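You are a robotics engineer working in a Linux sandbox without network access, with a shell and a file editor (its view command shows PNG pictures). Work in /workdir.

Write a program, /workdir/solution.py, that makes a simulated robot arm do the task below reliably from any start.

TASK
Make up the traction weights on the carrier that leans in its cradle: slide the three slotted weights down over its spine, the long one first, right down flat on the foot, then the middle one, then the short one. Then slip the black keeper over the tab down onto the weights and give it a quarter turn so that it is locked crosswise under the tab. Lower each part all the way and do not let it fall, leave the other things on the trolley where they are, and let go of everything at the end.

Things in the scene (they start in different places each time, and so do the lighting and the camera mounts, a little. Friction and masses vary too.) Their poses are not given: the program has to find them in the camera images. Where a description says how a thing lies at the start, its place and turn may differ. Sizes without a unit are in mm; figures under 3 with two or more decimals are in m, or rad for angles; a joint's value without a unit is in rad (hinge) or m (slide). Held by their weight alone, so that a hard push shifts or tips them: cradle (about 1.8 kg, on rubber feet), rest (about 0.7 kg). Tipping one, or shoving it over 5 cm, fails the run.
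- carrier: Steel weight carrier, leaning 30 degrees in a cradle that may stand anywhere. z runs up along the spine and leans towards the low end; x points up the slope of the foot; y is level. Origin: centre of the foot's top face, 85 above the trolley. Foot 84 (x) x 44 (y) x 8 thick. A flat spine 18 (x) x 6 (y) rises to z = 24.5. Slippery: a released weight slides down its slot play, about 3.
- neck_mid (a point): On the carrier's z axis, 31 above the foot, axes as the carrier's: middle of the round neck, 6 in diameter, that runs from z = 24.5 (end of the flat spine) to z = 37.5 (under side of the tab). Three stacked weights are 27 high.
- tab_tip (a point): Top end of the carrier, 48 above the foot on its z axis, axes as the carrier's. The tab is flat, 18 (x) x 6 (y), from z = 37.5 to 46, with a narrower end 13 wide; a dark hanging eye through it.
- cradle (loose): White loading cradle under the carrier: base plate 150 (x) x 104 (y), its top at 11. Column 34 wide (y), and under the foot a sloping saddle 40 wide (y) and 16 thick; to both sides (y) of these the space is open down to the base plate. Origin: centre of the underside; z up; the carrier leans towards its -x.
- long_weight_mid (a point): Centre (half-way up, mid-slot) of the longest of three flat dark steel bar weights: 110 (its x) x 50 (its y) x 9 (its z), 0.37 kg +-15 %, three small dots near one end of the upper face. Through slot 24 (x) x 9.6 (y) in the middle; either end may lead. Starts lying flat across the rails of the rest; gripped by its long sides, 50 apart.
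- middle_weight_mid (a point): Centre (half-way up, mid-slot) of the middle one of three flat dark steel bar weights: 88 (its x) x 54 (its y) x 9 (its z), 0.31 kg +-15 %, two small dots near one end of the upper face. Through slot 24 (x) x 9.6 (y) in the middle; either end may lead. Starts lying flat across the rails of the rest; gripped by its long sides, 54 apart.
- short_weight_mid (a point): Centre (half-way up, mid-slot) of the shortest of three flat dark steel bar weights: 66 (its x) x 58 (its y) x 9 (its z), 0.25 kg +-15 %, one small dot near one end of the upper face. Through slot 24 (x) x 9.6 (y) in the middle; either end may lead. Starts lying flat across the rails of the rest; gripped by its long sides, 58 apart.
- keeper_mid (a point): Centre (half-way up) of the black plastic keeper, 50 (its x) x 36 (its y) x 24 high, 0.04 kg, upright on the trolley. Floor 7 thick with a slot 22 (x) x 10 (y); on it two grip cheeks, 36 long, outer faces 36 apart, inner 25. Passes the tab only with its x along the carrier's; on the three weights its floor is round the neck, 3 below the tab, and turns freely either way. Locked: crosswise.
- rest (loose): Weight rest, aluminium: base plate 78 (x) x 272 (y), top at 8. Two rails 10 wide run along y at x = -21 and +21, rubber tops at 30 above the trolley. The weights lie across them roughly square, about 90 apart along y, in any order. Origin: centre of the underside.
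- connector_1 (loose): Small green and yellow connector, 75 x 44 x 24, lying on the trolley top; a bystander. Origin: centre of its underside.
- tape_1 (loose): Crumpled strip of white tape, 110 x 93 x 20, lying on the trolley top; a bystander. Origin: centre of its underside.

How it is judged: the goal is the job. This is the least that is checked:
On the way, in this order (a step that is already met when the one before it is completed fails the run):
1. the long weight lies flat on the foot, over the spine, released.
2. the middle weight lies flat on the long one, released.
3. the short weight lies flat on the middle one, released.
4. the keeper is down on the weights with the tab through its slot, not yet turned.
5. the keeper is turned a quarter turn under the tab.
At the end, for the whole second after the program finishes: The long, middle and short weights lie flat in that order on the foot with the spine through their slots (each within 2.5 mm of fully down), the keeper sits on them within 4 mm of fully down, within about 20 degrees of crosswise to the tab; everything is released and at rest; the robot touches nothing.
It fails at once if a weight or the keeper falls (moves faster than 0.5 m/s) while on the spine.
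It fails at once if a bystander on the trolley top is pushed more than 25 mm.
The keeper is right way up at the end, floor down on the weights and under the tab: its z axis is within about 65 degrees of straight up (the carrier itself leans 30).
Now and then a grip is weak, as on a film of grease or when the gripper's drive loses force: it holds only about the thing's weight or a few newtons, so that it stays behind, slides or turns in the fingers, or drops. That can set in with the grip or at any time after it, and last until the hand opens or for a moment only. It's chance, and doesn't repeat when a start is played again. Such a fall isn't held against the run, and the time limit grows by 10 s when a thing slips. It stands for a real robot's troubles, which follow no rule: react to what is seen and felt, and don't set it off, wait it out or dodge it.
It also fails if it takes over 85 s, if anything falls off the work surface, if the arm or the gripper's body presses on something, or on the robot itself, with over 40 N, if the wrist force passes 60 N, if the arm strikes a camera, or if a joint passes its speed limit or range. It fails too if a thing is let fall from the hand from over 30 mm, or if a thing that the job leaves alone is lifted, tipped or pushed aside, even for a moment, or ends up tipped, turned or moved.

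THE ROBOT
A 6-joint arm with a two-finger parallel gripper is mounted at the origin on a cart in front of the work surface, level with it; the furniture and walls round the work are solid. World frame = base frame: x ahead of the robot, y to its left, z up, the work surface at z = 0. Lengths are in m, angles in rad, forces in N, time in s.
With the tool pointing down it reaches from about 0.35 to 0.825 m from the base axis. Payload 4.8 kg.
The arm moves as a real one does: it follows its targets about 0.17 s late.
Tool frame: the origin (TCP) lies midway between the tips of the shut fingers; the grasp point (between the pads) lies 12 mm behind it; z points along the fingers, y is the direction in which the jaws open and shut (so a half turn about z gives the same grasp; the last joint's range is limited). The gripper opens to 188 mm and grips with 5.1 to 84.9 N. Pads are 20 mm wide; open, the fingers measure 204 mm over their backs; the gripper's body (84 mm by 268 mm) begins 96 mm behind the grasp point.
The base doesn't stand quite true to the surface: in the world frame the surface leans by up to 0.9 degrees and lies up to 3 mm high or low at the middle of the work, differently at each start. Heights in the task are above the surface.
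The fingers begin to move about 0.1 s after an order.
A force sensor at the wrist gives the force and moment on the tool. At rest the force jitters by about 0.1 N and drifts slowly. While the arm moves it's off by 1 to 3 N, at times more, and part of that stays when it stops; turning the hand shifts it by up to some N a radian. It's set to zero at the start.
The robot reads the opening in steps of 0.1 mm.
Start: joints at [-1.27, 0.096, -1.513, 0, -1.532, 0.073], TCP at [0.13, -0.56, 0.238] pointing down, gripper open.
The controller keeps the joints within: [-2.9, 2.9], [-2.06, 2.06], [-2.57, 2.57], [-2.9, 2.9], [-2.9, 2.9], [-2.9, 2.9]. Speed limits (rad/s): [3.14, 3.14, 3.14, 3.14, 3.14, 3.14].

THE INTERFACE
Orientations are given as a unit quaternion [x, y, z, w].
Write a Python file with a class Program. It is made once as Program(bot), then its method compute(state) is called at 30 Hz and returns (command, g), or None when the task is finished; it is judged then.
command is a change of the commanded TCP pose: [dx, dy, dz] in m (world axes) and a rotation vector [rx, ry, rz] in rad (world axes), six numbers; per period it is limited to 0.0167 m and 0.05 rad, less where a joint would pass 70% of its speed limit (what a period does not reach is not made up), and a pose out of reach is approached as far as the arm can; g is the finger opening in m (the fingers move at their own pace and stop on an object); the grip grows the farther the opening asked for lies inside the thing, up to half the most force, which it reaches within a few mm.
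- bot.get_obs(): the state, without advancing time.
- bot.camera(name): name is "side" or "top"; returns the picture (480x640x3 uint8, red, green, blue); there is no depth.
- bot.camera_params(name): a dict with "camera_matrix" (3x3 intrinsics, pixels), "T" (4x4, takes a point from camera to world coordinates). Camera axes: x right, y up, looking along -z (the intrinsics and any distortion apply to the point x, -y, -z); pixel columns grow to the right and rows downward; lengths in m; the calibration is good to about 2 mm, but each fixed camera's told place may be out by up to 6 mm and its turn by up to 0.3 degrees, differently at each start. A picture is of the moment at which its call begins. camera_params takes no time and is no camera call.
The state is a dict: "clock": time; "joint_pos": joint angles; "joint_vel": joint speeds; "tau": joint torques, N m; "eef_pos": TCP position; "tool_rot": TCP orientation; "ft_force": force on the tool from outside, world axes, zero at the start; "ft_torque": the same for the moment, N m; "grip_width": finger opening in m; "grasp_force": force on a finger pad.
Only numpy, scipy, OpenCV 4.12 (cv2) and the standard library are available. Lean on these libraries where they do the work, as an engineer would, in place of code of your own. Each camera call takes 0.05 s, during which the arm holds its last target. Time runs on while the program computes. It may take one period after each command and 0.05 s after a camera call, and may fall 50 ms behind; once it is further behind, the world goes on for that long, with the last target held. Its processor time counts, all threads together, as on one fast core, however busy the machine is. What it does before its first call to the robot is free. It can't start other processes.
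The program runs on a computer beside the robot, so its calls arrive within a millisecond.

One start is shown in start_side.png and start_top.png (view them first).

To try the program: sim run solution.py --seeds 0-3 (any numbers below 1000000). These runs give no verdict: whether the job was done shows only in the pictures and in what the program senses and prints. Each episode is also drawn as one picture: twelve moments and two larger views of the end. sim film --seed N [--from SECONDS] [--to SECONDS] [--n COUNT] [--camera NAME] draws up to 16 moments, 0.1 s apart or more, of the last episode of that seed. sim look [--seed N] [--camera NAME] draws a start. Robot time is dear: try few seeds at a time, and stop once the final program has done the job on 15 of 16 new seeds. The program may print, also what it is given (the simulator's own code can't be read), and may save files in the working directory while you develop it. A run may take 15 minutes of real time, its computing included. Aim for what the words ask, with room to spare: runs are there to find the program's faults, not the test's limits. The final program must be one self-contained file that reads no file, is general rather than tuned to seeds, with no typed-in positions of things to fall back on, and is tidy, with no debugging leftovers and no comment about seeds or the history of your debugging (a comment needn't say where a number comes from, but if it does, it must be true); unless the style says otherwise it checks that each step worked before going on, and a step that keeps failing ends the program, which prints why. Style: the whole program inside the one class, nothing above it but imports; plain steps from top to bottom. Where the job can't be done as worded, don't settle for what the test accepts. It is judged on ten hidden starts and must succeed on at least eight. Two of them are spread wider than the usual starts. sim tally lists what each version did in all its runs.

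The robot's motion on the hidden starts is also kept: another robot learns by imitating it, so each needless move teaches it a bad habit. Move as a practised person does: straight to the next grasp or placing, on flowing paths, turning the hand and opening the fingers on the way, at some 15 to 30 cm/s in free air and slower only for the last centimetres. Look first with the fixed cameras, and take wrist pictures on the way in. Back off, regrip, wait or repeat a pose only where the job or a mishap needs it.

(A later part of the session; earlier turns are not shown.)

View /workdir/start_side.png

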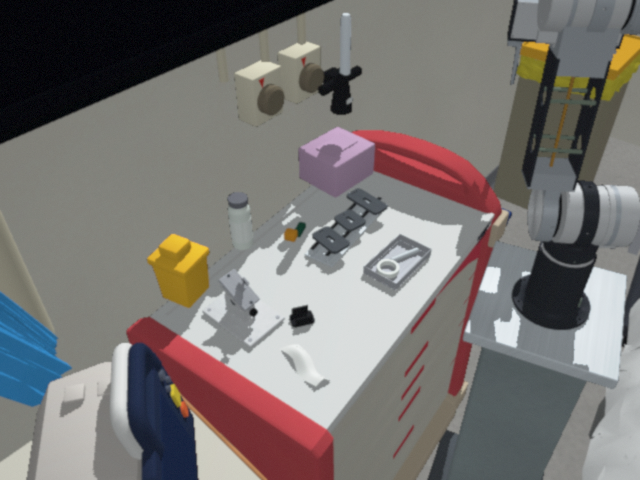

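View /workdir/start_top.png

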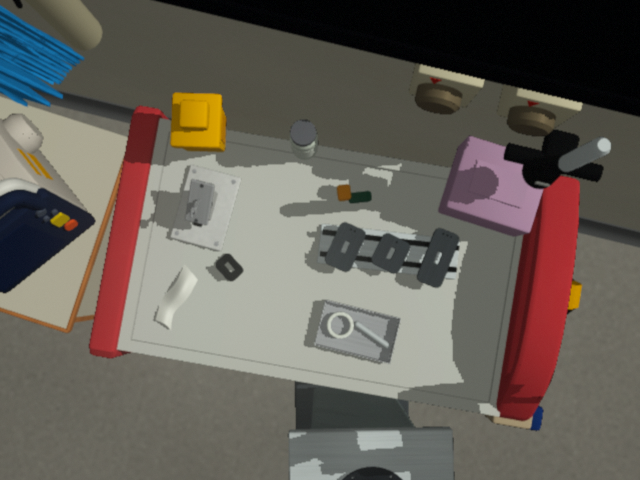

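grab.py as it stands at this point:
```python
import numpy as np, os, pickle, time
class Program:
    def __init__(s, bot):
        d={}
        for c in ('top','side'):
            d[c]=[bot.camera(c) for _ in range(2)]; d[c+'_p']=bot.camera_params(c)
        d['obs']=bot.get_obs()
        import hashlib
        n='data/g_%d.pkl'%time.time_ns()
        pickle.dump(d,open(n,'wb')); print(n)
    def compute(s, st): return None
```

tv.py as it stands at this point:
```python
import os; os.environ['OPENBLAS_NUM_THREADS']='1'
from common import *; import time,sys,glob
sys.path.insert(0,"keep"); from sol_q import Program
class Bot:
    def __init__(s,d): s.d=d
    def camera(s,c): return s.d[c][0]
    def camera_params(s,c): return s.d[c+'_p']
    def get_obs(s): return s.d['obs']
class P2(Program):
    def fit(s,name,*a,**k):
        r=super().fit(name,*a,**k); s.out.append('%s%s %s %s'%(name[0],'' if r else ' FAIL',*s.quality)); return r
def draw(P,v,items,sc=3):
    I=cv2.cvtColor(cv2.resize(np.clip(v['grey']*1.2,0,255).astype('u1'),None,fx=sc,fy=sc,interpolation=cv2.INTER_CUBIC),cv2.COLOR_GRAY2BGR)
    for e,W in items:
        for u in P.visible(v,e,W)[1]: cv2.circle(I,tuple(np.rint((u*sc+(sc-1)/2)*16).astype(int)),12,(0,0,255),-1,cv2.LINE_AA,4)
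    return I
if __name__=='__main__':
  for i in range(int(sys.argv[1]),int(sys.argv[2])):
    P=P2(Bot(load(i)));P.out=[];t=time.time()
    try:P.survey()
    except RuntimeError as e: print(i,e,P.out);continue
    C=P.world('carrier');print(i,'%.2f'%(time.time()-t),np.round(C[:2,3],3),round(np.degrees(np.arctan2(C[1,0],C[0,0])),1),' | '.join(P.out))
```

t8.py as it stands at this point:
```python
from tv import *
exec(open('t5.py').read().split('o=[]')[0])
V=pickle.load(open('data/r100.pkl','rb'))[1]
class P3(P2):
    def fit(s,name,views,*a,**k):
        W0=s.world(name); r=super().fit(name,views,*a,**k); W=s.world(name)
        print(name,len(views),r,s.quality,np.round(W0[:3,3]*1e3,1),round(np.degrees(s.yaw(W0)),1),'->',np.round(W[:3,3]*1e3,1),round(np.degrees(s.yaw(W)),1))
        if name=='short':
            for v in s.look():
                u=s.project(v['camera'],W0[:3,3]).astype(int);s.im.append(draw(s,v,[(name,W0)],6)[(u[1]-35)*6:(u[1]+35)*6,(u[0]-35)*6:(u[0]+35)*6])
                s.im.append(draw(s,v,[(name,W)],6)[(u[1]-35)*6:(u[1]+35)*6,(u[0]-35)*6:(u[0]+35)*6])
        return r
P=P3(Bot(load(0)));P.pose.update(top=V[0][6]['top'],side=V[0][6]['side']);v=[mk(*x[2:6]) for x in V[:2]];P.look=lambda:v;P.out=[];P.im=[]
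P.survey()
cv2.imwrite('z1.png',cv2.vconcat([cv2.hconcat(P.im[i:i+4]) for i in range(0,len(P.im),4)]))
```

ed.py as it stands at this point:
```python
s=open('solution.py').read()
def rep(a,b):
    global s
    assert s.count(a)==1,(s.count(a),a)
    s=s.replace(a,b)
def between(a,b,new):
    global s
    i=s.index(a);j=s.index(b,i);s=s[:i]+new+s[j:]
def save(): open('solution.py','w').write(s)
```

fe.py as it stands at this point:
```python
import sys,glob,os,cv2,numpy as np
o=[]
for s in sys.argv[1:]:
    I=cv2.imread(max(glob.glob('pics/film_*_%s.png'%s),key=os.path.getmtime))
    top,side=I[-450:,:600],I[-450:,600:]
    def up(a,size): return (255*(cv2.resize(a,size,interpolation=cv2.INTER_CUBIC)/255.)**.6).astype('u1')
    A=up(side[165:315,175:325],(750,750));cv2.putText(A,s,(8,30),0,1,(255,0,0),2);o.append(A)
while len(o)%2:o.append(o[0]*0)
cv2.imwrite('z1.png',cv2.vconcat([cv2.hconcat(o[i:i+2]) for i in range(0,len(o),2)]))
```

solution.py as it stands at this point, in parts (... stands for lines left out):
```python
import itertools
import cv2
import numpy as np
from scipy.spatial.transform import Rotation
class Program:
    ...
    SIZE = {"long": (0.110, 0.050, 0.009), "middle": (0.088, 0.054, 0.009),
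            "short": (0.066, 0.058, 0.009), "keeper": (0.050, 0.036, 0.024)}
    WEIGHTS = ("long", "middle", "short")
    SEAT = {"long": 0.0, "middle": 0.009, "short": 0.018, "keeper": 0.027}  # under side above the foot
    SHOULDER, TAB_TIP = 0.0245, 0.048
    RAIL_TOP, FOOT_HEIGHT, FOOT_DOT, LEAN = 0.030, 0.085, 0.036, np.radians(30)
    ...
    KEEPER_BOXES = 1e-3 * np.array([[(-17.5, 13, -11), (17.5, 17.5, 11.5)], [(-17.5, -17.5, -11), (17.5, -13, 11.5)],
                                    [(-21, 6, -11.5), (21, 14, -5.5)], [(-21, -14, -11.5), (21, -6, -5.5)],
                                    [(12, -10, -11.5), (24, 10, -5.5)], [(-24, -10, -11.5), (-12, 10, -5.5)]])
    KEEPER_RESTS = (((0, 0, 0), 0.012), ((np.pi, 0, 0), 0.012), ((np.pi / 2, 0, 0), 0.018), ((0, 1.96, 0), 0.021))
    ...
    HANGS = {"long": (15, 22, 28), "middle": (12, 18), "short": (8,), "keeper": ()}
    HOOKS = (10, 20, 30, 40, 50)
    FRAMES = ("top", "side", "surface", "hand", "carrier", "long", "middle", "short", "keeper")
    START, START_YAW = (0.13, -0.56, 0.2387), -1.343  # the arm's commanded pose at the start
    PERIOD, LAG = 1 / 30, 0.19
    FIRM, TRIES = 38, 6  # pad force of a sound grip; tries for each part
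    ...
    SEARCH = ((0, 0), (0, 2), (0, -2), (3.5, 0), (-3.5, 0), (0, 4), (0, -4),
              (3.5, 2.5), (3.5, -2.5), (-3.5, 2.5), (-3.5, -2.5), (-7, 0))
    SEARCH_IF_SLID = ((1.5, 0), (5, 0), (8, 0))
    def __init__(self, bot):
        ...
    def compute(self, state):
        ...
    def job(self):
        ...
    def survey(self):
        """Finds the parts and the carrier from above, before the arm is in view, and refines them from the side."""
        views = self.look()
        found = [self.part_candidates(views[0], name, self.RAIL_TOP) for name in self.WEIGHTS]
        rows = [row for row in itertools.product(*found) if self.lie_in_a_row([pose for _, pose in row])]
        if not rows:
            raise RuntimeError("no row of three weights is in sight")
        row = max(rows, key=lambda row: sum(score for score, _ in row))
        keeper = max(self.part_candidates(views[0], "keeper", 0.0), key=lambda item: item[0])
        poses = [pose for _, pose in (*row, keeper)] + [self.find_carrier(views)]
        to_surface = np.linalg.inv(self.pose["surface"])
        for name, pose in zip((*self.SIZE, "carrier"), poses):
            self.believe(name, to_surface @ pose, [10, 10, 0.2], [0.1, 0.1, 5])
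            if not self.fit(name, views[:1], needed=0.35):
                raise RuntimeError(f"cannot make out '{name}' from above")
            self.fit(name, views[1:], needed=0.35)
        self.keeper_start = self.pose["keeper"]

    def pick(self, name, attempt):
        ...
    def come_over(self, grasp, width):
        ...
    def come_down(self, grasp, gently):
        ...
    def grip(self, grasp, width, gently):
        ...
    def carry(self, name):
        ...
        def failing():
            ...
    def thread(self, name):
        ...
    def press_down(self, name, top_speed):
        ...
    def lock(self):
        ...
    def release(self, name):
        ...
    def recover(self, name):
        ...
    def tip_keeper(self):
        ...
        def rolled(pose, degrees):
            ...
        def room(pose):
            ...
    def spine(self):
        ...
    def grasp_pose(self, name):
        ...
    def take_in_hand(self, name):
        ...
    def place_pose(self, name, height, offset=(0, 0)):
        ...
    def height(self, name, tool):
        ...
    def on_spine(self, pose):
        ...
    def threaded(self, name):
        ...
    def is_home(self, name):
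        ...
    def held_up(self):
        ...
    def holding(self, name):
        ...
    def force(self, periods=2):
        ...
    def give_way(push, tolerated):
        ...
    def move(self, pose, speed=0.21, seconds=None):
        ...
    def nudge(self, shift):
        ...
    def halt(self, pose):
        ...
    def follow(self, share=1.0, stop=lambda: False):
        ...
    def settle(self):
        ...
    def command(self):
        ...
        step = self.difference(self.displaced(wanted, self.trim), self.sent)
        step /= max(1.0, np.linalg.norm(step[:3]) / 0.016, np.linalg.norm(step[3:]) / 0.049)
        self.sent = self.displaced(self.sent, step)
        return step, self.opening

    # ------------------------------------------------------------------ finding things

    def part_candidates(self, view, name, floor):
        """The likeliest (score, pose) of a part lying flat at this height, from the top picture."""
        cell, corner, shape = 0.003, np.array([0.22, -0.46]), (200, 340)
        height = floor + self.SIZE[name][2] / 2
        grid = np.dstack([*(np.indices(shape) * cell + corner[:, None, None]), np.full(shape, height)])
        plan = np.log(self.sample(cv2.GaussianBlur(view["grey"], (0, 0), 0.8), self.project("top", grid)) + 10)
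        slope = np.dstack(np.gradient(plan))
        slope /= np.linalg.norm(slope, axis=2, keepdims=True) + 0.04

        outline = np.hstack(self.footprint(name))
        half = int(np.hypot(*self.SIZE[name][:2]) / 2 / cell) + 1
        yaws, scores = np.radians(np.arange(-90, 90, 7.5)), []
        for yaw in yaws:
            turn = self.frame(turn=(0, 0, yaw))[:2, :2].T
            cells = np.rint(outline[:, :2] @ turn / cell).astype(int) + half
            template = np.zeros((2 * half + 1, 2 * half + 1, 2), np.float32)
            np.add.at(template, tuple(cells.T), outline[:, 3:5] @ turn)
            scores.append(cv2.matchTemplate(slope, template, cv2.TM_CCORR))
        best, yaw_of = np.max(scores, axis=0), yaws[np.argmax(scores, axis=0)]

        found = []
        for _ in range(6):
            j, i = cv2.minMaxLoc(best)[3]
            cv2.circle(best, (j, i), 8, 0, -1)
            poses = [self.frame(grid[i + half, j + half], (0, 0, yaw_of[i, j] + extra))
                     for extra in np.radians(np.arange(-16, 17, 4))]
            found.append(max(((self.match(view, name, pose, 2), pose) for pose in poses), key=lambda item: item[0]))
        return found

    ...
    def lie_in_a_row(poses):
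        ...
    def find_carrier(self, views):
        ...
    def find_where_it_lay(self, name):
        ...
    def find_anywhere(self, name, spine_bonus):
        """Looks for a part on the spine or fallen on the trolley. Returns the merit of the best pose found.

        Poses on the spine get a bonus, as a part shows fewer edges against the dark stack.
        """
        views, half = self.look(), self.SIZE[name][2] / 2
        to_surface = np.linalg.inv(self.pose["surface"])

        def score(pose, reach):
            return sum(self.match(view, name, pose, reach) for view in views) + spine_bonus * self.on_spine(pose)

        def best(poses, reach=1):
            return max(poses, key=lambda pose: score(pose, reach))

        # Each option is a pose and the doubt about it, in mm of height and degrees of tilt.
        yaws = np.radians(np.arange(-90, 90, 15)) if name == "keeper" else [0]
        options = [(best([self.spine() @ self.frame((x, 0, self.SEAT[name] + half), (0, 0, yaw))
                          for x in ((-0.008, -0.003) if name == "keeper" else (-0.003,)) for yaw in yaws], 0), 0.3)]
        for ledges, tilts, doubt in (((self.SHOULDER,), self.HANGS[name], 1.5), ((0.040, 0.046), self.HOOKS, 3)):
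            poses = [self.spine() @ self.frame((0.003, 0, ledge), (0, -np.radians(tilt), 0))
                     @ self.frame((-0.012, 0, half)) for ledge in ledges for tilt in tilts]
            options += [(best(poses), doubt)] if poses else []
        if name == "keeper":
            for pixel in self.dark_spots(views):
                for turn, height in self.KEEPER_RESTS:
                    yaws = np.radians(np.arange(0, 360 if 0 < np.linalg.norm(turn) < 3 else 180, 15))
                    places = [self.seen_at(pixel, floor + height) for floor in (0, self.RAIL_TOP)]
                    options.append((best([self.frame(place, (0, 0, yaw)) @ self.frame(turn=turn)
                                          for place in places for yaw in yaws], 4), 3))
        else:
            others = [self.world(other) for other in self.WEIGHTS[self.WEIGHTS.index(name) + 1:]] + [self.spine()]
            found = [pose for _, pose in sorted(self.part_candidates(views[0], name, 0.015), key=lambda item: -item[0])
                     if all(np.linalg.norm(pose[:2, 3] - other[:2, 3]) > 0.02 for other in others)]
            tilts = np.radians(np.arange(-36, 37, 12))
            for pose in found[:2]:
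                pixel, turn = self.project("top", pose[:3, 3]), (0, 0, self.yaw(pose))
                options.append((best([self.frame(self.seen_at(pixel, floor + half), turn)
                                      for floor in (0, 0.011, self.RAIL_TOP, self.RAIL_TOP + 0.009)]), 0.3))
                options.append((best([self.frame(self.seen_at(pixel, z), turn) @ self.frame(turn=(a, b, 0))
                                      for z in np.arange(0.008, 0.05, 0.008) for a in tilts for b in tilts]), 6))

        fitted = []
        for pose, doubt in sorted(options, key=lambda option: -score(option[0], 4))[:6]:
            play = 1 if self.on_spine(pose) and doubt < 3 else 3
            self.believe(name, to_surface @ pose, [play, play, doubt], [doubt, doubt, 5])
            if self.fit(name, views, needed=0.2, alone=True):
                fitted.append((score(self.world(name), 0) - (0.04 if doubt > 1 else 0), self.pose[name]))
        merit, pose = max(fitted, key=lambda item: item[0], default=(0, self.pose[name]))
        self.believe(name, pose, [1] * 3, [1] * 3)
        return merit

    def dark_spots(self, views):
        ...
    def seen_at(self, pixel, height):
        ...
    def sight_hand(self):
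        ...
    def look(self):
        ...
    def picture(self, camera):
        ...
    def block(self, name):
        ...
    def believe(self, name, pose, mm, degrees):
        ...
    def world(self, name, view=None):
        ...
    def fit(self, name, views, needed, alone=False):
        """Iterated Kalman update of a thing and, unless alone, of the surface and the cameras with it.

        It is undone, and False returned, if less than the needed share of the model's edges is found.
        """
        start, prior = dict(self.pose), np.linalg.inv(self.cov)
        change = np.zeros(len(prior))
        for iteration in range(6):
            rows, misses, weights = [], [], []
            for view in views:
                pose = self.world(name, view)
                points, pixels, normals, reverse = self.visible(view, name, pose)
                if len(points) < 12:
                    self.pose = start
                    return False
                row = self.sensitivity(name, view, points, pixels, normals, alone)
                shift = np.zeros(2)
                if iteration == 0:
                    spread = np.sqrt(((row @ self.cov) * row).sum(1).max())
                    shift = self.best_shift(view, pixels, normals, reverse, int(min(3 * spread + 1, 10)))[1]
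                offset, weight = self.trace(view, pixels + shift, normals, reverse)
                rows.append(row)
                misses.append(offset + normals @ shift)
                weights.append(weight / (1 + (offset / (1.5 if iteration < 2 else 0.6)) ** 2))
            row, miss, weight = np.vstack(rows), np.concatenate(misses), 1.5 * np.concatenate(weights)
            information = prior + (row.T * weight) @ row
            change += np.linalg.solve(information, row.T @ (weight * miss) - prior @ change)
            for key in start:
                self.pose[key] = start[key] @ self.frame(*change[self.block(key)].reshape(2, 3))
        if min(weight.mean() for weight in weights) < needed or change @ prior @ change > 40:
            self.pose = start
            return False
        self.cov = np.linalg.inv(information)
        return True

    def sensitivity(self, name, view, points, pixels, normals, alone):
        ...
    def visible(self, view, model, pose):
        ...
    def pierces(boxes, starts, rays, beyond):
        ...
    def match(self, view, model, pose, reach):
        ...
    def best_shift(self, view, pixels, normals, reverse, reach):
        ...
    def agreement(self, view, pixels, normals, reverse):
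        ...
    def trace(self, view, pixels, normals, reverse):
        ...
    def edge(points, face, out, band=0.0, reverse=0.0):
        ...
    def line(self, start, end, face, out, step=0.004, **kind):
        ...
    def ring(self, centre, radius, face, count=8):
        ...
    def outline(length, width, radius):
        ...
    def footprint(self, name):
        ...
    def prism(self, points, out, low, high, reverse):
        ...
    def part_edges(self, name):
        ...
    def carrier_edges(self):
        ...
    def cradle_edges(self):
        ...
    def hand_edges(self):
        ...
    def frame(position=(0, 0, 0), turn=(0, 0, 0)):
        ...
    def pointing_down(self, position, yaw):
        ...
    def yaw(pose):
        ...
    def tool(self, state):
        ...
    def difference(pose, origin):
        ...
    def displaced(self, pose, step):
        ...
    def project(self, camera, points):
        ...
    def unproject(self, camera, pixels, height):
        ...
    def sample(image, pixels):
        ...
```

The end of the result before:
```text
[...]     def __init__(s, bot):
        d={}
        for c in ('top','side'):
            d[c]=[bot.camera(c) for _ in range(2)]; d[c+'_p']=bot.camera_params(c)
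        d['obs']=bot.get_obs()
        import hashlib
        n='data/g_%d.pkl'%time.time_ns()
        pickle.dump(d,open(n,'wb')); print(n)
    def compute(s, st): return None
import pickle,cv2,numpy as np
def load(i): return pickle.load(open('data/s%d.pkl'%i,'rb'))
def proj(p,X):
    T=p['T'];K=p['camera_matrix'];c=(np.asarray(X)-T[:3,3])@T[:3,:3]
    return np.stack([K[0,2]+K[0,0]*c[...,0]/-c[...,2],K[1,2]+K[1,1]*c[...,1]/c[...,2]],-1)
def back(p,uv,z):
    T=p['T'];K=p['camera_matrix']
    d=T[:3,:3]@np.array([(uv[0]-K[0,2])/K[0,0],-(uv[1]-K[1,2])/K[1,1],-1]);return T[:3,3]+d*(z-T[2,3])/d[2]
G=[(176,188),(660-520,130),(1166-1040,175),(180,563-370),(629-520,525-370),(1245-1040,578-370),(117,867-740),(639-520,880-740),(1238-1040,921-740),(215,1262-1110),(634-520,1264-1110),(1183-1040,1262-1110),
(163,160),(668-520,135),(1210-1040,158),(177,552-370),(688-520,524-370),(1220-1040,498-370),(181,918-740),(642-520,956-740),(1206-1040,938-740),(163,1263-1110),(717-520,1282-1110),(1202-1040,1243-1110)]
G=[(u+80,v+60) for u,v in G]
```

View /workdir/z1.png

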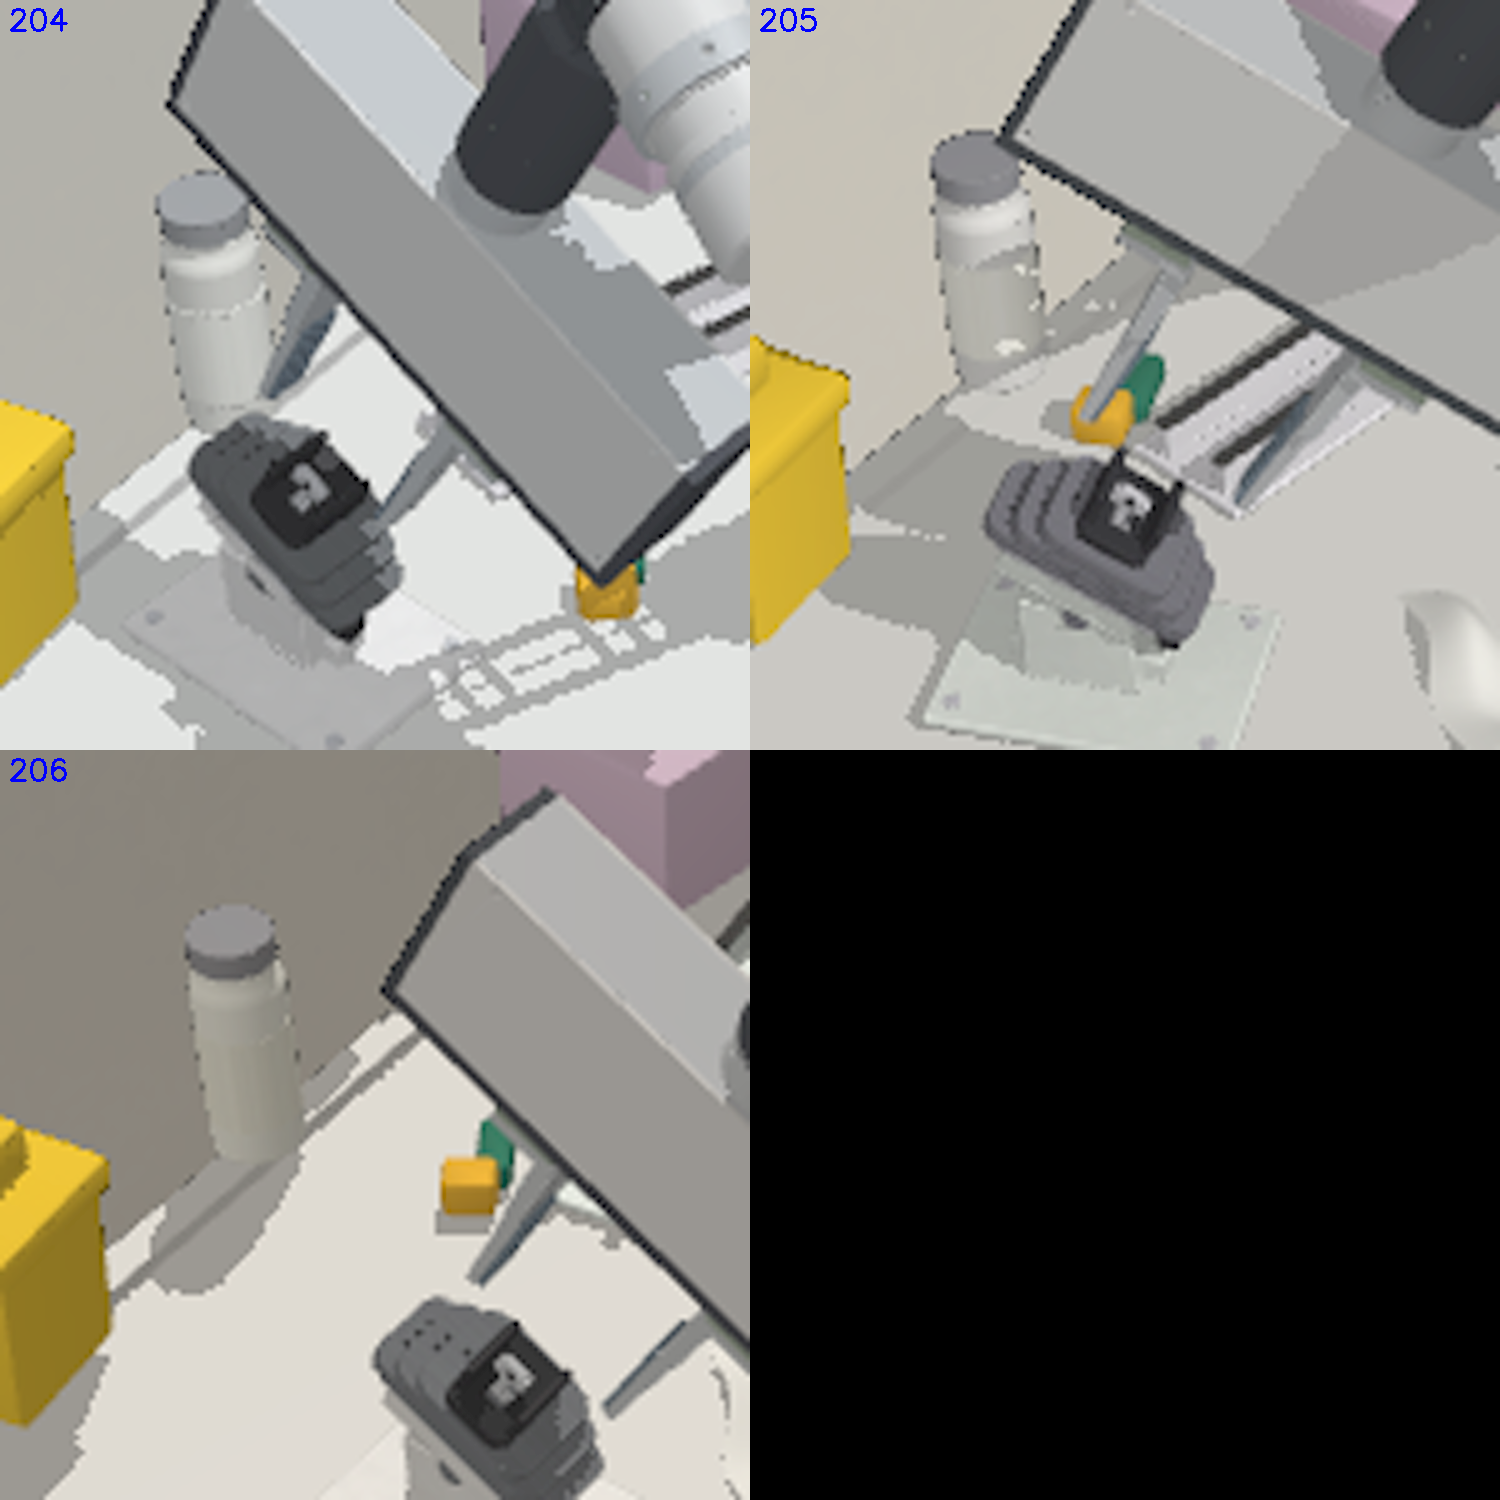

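```bash
cd /workdir && sim run grab.py --seeds 207 | grep -o 'data/g_[0-9]*.pkl' | xargs -I{} mv {} data/s207.pkl; cat > t8.py <<'F'
from tv import *
class P3(P2):
    def fit(s,name,views,*a,**k):
        W0=s.world(name); r=super().fit(name,views,*a,**k); W=s.world(name)
        print(name,views[0]['camera'],r,s.quality,np.round(W0[:3,3]*1e3,1),round(np.degrees(s.yaw(W0)),1),'->',np.round(W[:3,3]*1e3,1),round(np.degrees(s.yaw(W)),1))
        v=views[0];u=s.project(v['camera'],W0[:3,3]).astype(int)
        for X in (W0,W): s.im.append(draw(s,v,[(name,X)],4)[(u[1]-50)*4:(u[1]+50)*4,(u[0]-50)*4:(u[0]+50)*4])
        return r
P=P3(Bot(load(int(sys.argv[1]))));P.out=[];P.im=[]
v=P.look()[0]
for n in P.WEIGHTS: print(n,[(round(float(a),2),np.round(p[:2,3]*1e3).tolist(),round(np.degrees(P.yaw(p)))) for a,p in P.part_candidates(v,n,.03)])
try:P.survey()
except RuntimeError as e: print(e)
while len(P.im)%4:P.im.append(P.im[0]*0)
cv2.imwrite('z1.png',cv2.vconcat([cv2.hconcat(P.im[i:i+4]) for i in range(0,len(P.im),4)]))
F
python3 t8.py 207
```

View /workdir/z1.png

```text
long [(0.56, [538.0, -193.0], 71), (0.55, [547.0, -169.0], 71), (0.52, [532.0, -217.0], 75), (0.55, [679.0, -355.0], -38), (0.5, [523.0, -241.0], 71), (0.48, [682.0, 332.0], 86)]
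middle [(0.5, [535.0, -202.0], 71), (0.47, [544.0, -175.0], 72), (0.68, [460.0, -112.0], -38), (0.6, [745.0, -322.0], 78), (0.51, [505.0, 176.0], 8), (0.52, [487.0, -16.0], -41)]
short [(0.7, [490.0, -25.0], -30), (0.56, [643.0, -337.0], 83), (0.5, [571.0, -76.0], -86), (0.48, [481.0, -61.0], 84), (0.4, [532.0, -211.0], 75), (0.56, [754.0, -310.0], -15)]
long top True ([0.41], 1.5) [ 523.  -241.    34.5] 71.0 -> [ 525.2 -230.5   34.8] 71.8
long side False ([0.33], 11.3) [ 525.2 -230.5   34.8] 71.8 -> [ 525.2 -230.5   34.8] 71.8
middle top False ([0.33], 1.4) [ 544.  -175.    34.8] 71.5 -> [ 544.  -175.    34.8] 71.5
cannot make out 'middle' from above
```

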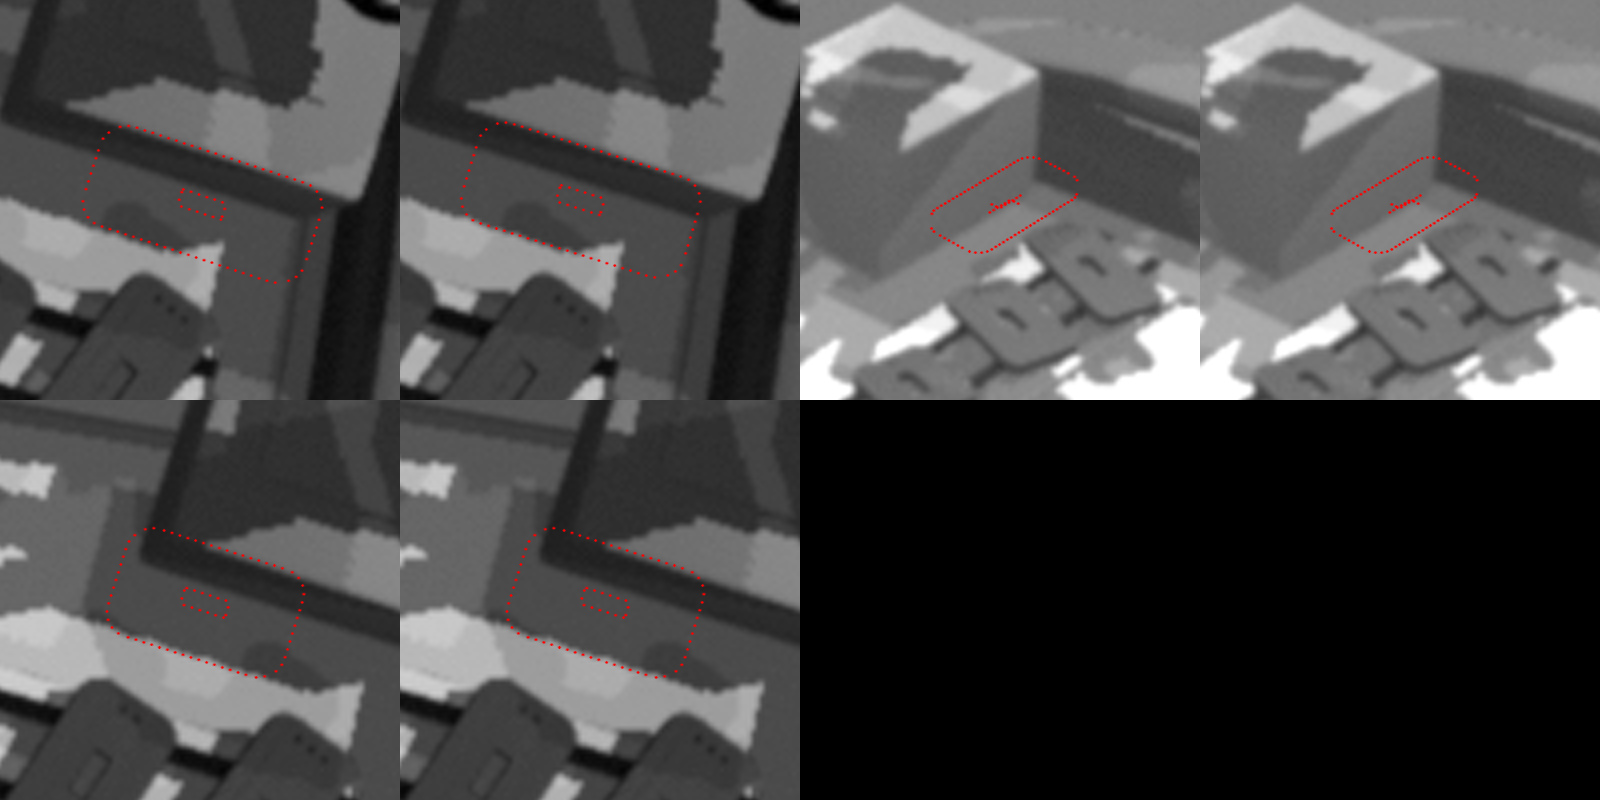

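```bash
cd /workdir && cat > t10.py <<'F'
from tv import *
R=[];GT={};K=[]
for i in range(84):
    P=P2(Bot(load(i)));P.out=[];v=P.look();kc=P.part_candidates(v[0],'keeper',0)
    sc=[(a,P.match(v[1],'keeper',p,6),p) for a,p in kc]
    P.survey();GT[i]={n:P.world(n) for n in (*P.SIZE,'carrier')}
    W=[GT[i][n] for n in P.WEIGHTS];y=np.mean([P.yaw(w) for w in W]);F=P.frame(np.mean([w[:3,3] for w in W],0),(0,0,y))
    L=sorted([np.linalg.inv(F)@w for w in W],key=lambda w:w[1,3])
    R.append([np.degrees(y)]+[w[0,3]*1e3 for w in L]+[(L[1][1,3]-L[0][1,3])*1e3,(L[2][1,3]-L[1][1,3])*1e3]+[np.degrees(P.yaw(w)) for w in L])
    t=[s for s in sc if np.linalg.norm(s[2][:2,3]-GT[i]['keeper'][:2,3])<.012];f=[s for s in sc if np.linalg.norm(s[2][:2,3]-GT[i]['keeper'][:2,3])>=.012]
    K.append((i,[k for k,s in enumerate(sc) if s is t[0]][0],t[0][0]-max(s[0] for s in f),t[0][0]+t[0][1]-max(s[0]+s[1] for s in f)))
R=np.array(R);np.set_printoptions(precision=2,suppress=True);print(R.min(0));print(R.max(0))
K=np.array(K);print(K[np.argsort(K[:,2])[:8]]);print(K[:,1].max(),np.sort(K[:,3])[:5])
pickle.dump(GT,open('data/gt.pkl','wb'))
d=load(207);cv2.imwrite('z1.png',cv2.hconcat([d['top'][0],d['side'][0]])[...,::-1])
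F
python3 t10.py
```

View /workdir/z1.png

```text
[-65.56  15.02  -4.97 -32.33  76.62  77.99  -6.14  -4.46  -4.43]
[ -0.11  32.36   6.22 -13.1   96.07  96.35   7.1    6.27   4.4 ]
[[69.    0.    0.25  0.74]
 [73.    0.    0.29  0.73]
 [64.    0.    0.3   0.79]
 [ 0.    0.    0.3   0.87]
 [76.    0.    0.3   0.68]
 [ 4.    0.    0.31  0.73]
 [ 2.    0.    0.31  0.76]
 [60.    0.    0.31  0.77]]
0.0 [0.42 0.67 0.68 0.7  0.71]
```

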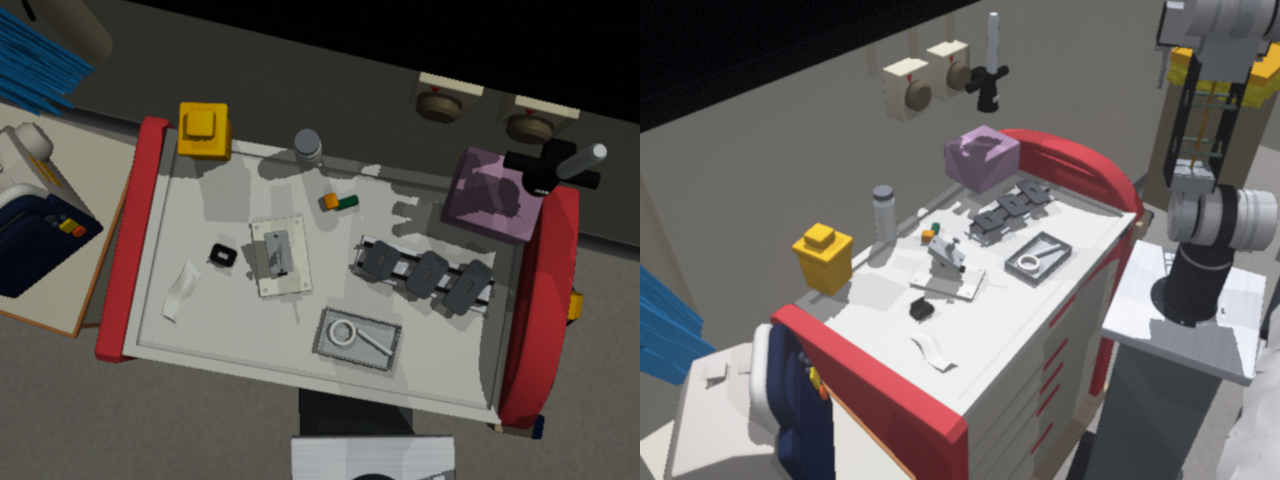

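```bash
cd /workdir && sed -e 's/for _ in range(6):$/for _ in range(self.NC):/' keep/sol_q.py > keep/sol_n.py && cat > t11.py <<'F'
from tv import *
import sol_n, itertools
GT=pickle.load(open('data/gt.pkl','rb'));f=sol_n.Program.frame
GT[207]=dict(middle=f((.46,-.112,0)),short=f((.49,-.025,0)),long=f((.43,-.19,0)))
O=[]
for i in GT:
    P=sol_n.Program(Bot(load(i)));P.NC=25;v=P.look();r=[]
    for n in P.WEIGHTS:
        c=P.part_candidates(v[0],n,.03);d=[np.linalg.norm(p[:2,3]-GT[i][n][:2,3]) for a,p in c]
        k=int(np.argmin(d));r+=[k,round(d[k]*1e3),round(float(c[k][0]),2),round(float(P.match(v[1],n,c[k][1],6)),2),round(float(max(a for (a,p),e in zip(c,d) if e>.03)),2)]
    if max(r[0::5])>0 or min(r[2::5])<.7: print(i,r)
F
python3 t11.py
```

```text
20 [0, 2, 0.76, 0.74, 0.62, 2, 4, 0.71, 0.66, 0.61, 0, 3, 0.79, 0.73, 0.58]
31 [1, 5, 0.77, 0.69, 0.63, 0, 5, 0.77, 0.66, 0.67, 0, 5, 0.75, 0.73, 0.58]
55 [0, 4, 0.79, 0.63, 0.61, 1, 6, 0.79, 0.64, 0.6, 0, 5, 0.79, 0.69, 0.55]
72 [0, 2, 0.72, 0.68, 0.57, 1, 4, 0.73, 0.69, 0.61, 0, 5, 0.7, 0.67, 0.62]
207 [6, 6, 0.67, 0.57, 0.58, 2, 0, 0.68, 0.56, 0.6, 0, 0, 0.7, 0.6, 0.62]
```

```bash
cd /workdir && cat > t12.py <<'F'
from tv import *
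import sol_n, itertools
GT=pickle.load(open('data/gt.pkl','rb'));f=sol_n.Program.frame
GT[207]=dict(middle=f((.46,-.112,0)),short=f((.49,-.025,0)),long=f((.43,-.19,0)))
O=[];C=[]
for i in GT:
    P=sol_n.Program(Bot(load(i)));P.NC=14;v=P.look();F=[]
    for n in P.WEIGHTS:
        F.append([(a,a+P.match(v[1],n,p,6),p,np.linalg.norm(p[:2,3]-GT[i][n][:2,3])<.03) for a,p in P.part_candidates(v[0],n,.03)])
    rows=[r for r in itertools.product(*F) if P.lie_in_a_row([x[2] for x in r])]
    par=[r for r in rows if all(abs(P.yaw(a[2].T@b[2]))<.5 for a,b in itertools.combinations(r,2))]
    m=lambda R,k,t:max([sum(x[k] for x in r) for r in R if all(x[3] for x in r)==t],default=0)
    O.append([i]+[m(R,k,True)-m(R,k,False) for R in (rows,par) for k in (0,1)])
    # carrier
    c=P.find_carrier(v);grey=v[0]['grey']
    contrast = cv2.erode(grey, cv2.circle(np.zeros((9, 9), np.uint8), (4, 4), 3, 1)) / (grey + 10)
    spots = np.argwhere((contrast == cv2.dilate(contrast, np.ones((5, 5)))) & (contrast > 0.95))[:, ::-1]
    spots = spots[np.argsort(-contrast[spots[:, 1], spots[:, 0]])]
    u=P.project('top',(c@f(P.FOOT_DOT*np.array([np.cos(P.LEAN),0,np.sin(P.LEAN)])))[:3,3]);k=np.argmin(np.linalg.norm(spots-u,axis=1))
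    C.append([i,k,len(spots),contrast[spots[k,1],spots[k,0]],P.match(v[0],'cradle',c,1),P.match(v[1],'cradle',c,10)])
np.set_printoptions(precision=2,suppress=True)
O=np.array(O);print(O[np.argsort(O[:,1])[:5]],O.min(0));C=np.array(C);print(C[np.argsort(C[:,3])[:5]],C.min(0),C.max(0))
F
python3 t12.py
```

```text
[[20.    0.21  0.42  0.21  0.42]
 [11.    0.26  0.54  0.26  0.54]
 [45.    0.27  0.57  0.27  0.62]
 [44.    0.27  0.34  0.27  0.34]
 [67.    0.28  0.6   0.3   0.64]] [0.   0.21 0.34 0.21 0.34]
[[ 81.    17.   355.     1.11   0.68   0.67]
 [ 35.    23.   334.     1.13   0.66   0.64]
 [ 70.     2.   303.     1.14   0.63   0.58]
 [ 72.     5.   266.     1.15   0.65   0.64]
 [ 21.     8.   995.     1.17   0.65   0.66]] [  0.     0.   155.     1.11   0.56   0.53] [ 207.     23.   1348.      1.92    0.73    0.71]
```

```bash
cd /workdir && python3 - <<'F'
from ed import *
between('        """Finds the parts and the carrier from above','        to_surface = np.linalg.inv(self.pose["surface"])\n        for name, pose in zip','''        """Finds the parts and the carrier before the arm comes into view, and refines them camera by camera."""
        views = self.look()

        def candidates(name, floor, count):
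            return [(score + self.match(views[1], name, pose, 6), pose)
                    for score, pose in self.part_candidates(views[0], name, floor, count)]

        rows = itertools.product(*(candidates(name, self.RAIL_TOP, 14) for name in self.WEIGHTS))
        rows = sorted(rows, key=lambda row: -sum(score for score, _ in row))
        row = next((row for row in rows if self.lie_in_a_row([pose for _, pose in row])), None)
        if row is None:
            raise RuntimeError("no row of three weights is in sight")
        keeper = max(candidates("keeper", 0.0, 6), key=lambda item: item[0])
        poses = [pose for _, pose in (*row, keeper)] + [self.find_carrier(views)]
''')
rep("def part_candidates(self, view, name, floor):","def part_candidates(self, view, name, floor, count):")
rep("        for _ in range(6):\n            j, i","        for _ in range(count):\n            j, i")
rep('''            found = [pose for _, pose in sorted(self.part_candidates(views[0], name, 0.015), key=lambda item: -item[0])
                     if all(np.linalg.norm(pose[:2, 3] - other[:2, 3]) > 0.02 for other in others)]''','''            found = sorted(self.part_candidates(views[0], name, 0.015, 14), key=lambda item: -item[0])
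            found = [pose for _, pose in found
                     if all(np.linalg.norm(pose[:2, 3] - other[:2, 3]) > 0.02 for other in others)]''')
save()
F
sed 's/^        if min(weight.mean() for weight in weights) < needed/        self.quality = [round(float(w.mean()), 2) for w in weights], round(float(change @ prior @ change), 1)\n&/' solution.py > keep/sol_q.py
cat > t13.py <<'F'
from tv import *
GT=pickle.load(open('data/gt.pkl','rb'));T=[];Q=[]
for i in list(GT)+[207]:
    P=P2(Bot(load(i)));P.out=[];t=time.process_time();P.survey();T.append(time.process_time()-t)
    Q.append([float(s.split('[')[1].split(']')[0]) for s in P.out])
    if i==207 or 'FAIL' in ''.join(P.out): print(i,P.out)
    if i in GT:
        d=max(np.linalg.norm(P.world(n)[:3,3]-GT[i][n][:3,3]) for n in GT[i])
        if d>.0005: print(i,d)
print(np.mean(T),np.min(Q,0))
I=[draw(P,v,[(n,P.world(n)) for n in (*P.SIZE,'carrier')],3)[450:1050,540:1560] for v in P.look()];cv2.imwrite('z1.png',cv2.vconcat(I))
F
python3 t13.py; awk 'length>120{print FILENAME": "FNR}' solution.py
```

View /workdir/z1.png

```text
207 ['l [0.68] 0.4', 'l [0.52] 1.9', 'm [0.69] 0.8', 'm [0.55] 0.6', 's [0.73] 0.1', 's [0.57] 0.8', 'k [0.88] 0.2', 'k [0.62] 2.8', 'c [0.67] 0.3', 'c [0.64] 0.9']
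0.8100204685058822 [0.58 0.52 0.64 0.51 0.54 0.49 0.63 0.51 0.51 0.44]
```

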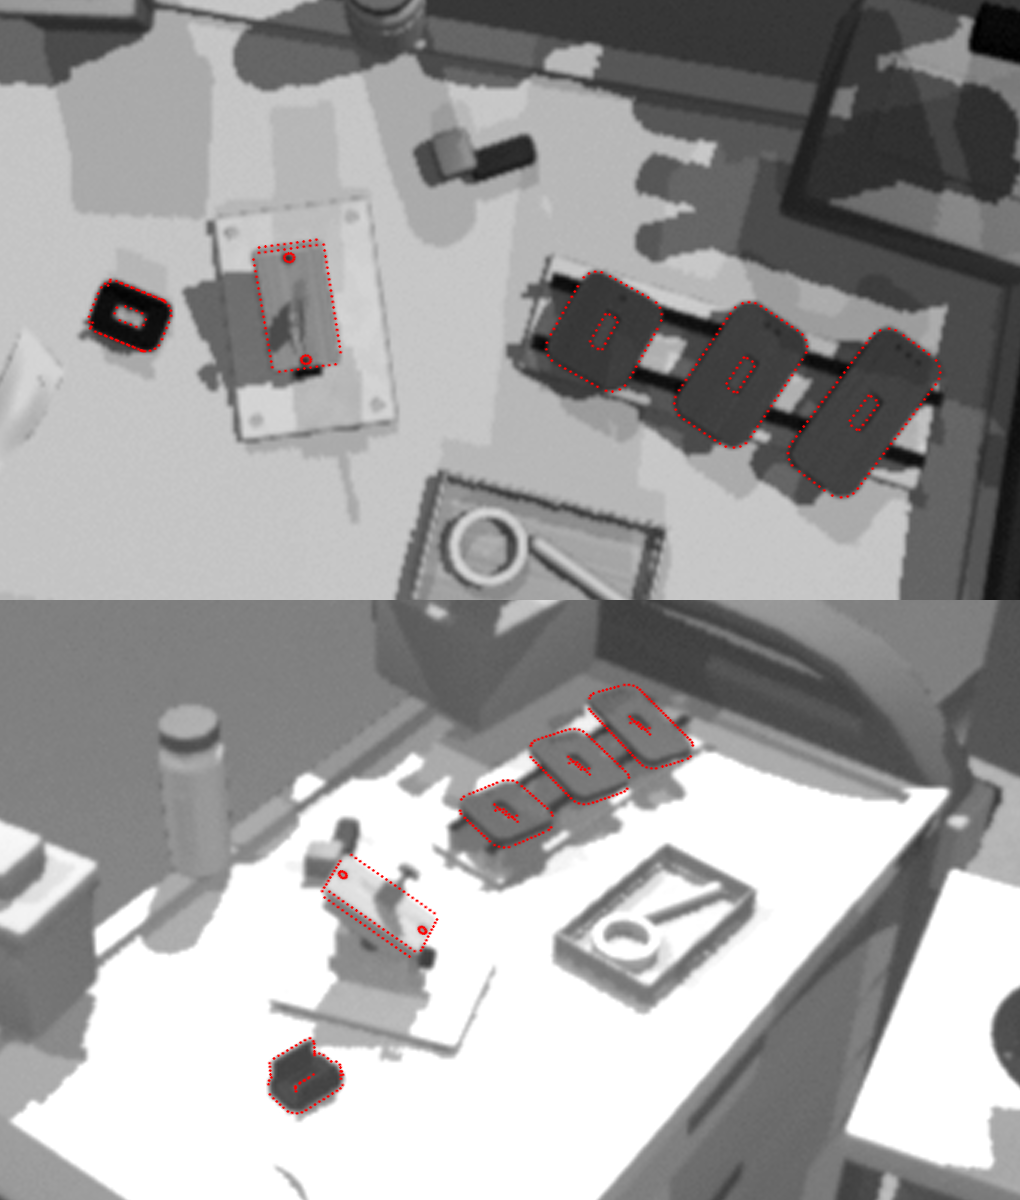

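```bash
cd /workdir && sed -i 's/self.part_candidates(views\[0\], name, 0.015, 14)/self.part_candidates(views[0], name, 0.015, 6)/' solution.py && sed -i 's/side\[165:315,175:325\]/side[175:335,175:335]/' fe.py && sim run solution.py --seeds 208-211 | tee -a final.log; python3 fe.py 208 209 210 211
```

View /workdir/z1.png

```text
seed 208: ran (35.65 s, 0.95 s of it while the program computed)
  peaks (forces smoothed over 0.04 s; joint_speed as a share of its limit): {'wrist_N': 9.66, 'joint_speed': 0.63}
seed 209: ran (39.83 s, 0.89 s of it while the program computed)
  peaks (forces smoothed over 0.04 s; joint_speed as a share of its limit): {'wrist_N': 7.53, 'joint_speed': 0.6}
seed 210: ran (35.54 s, 0.91 s of it while the program computed)
  peaks (forces smoothed over 0.04 s; joint_speed as a share of its limit): {'wrist_N': 13.83, 'joint_speed': 0.43}
seed 211: ran (36.93 s, 0.93 s of it while the program computed)
  peaks (forces smoothed over 0.04 s; joint_speed as a share of its limit): {'wrist_N': 13.49, 'joint_speed': 0.43}
seed 208 drawn, picture: /workdir/pics/film_132_208.png
seed 209 drawn, picture: /workdir/pics/film_132_209.png
seed 210 drawn, picture: /workdir/pics/film_132_210.png
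seed 211 drawn, picture: /workdir/pics/film_132_211.png
4 run
```

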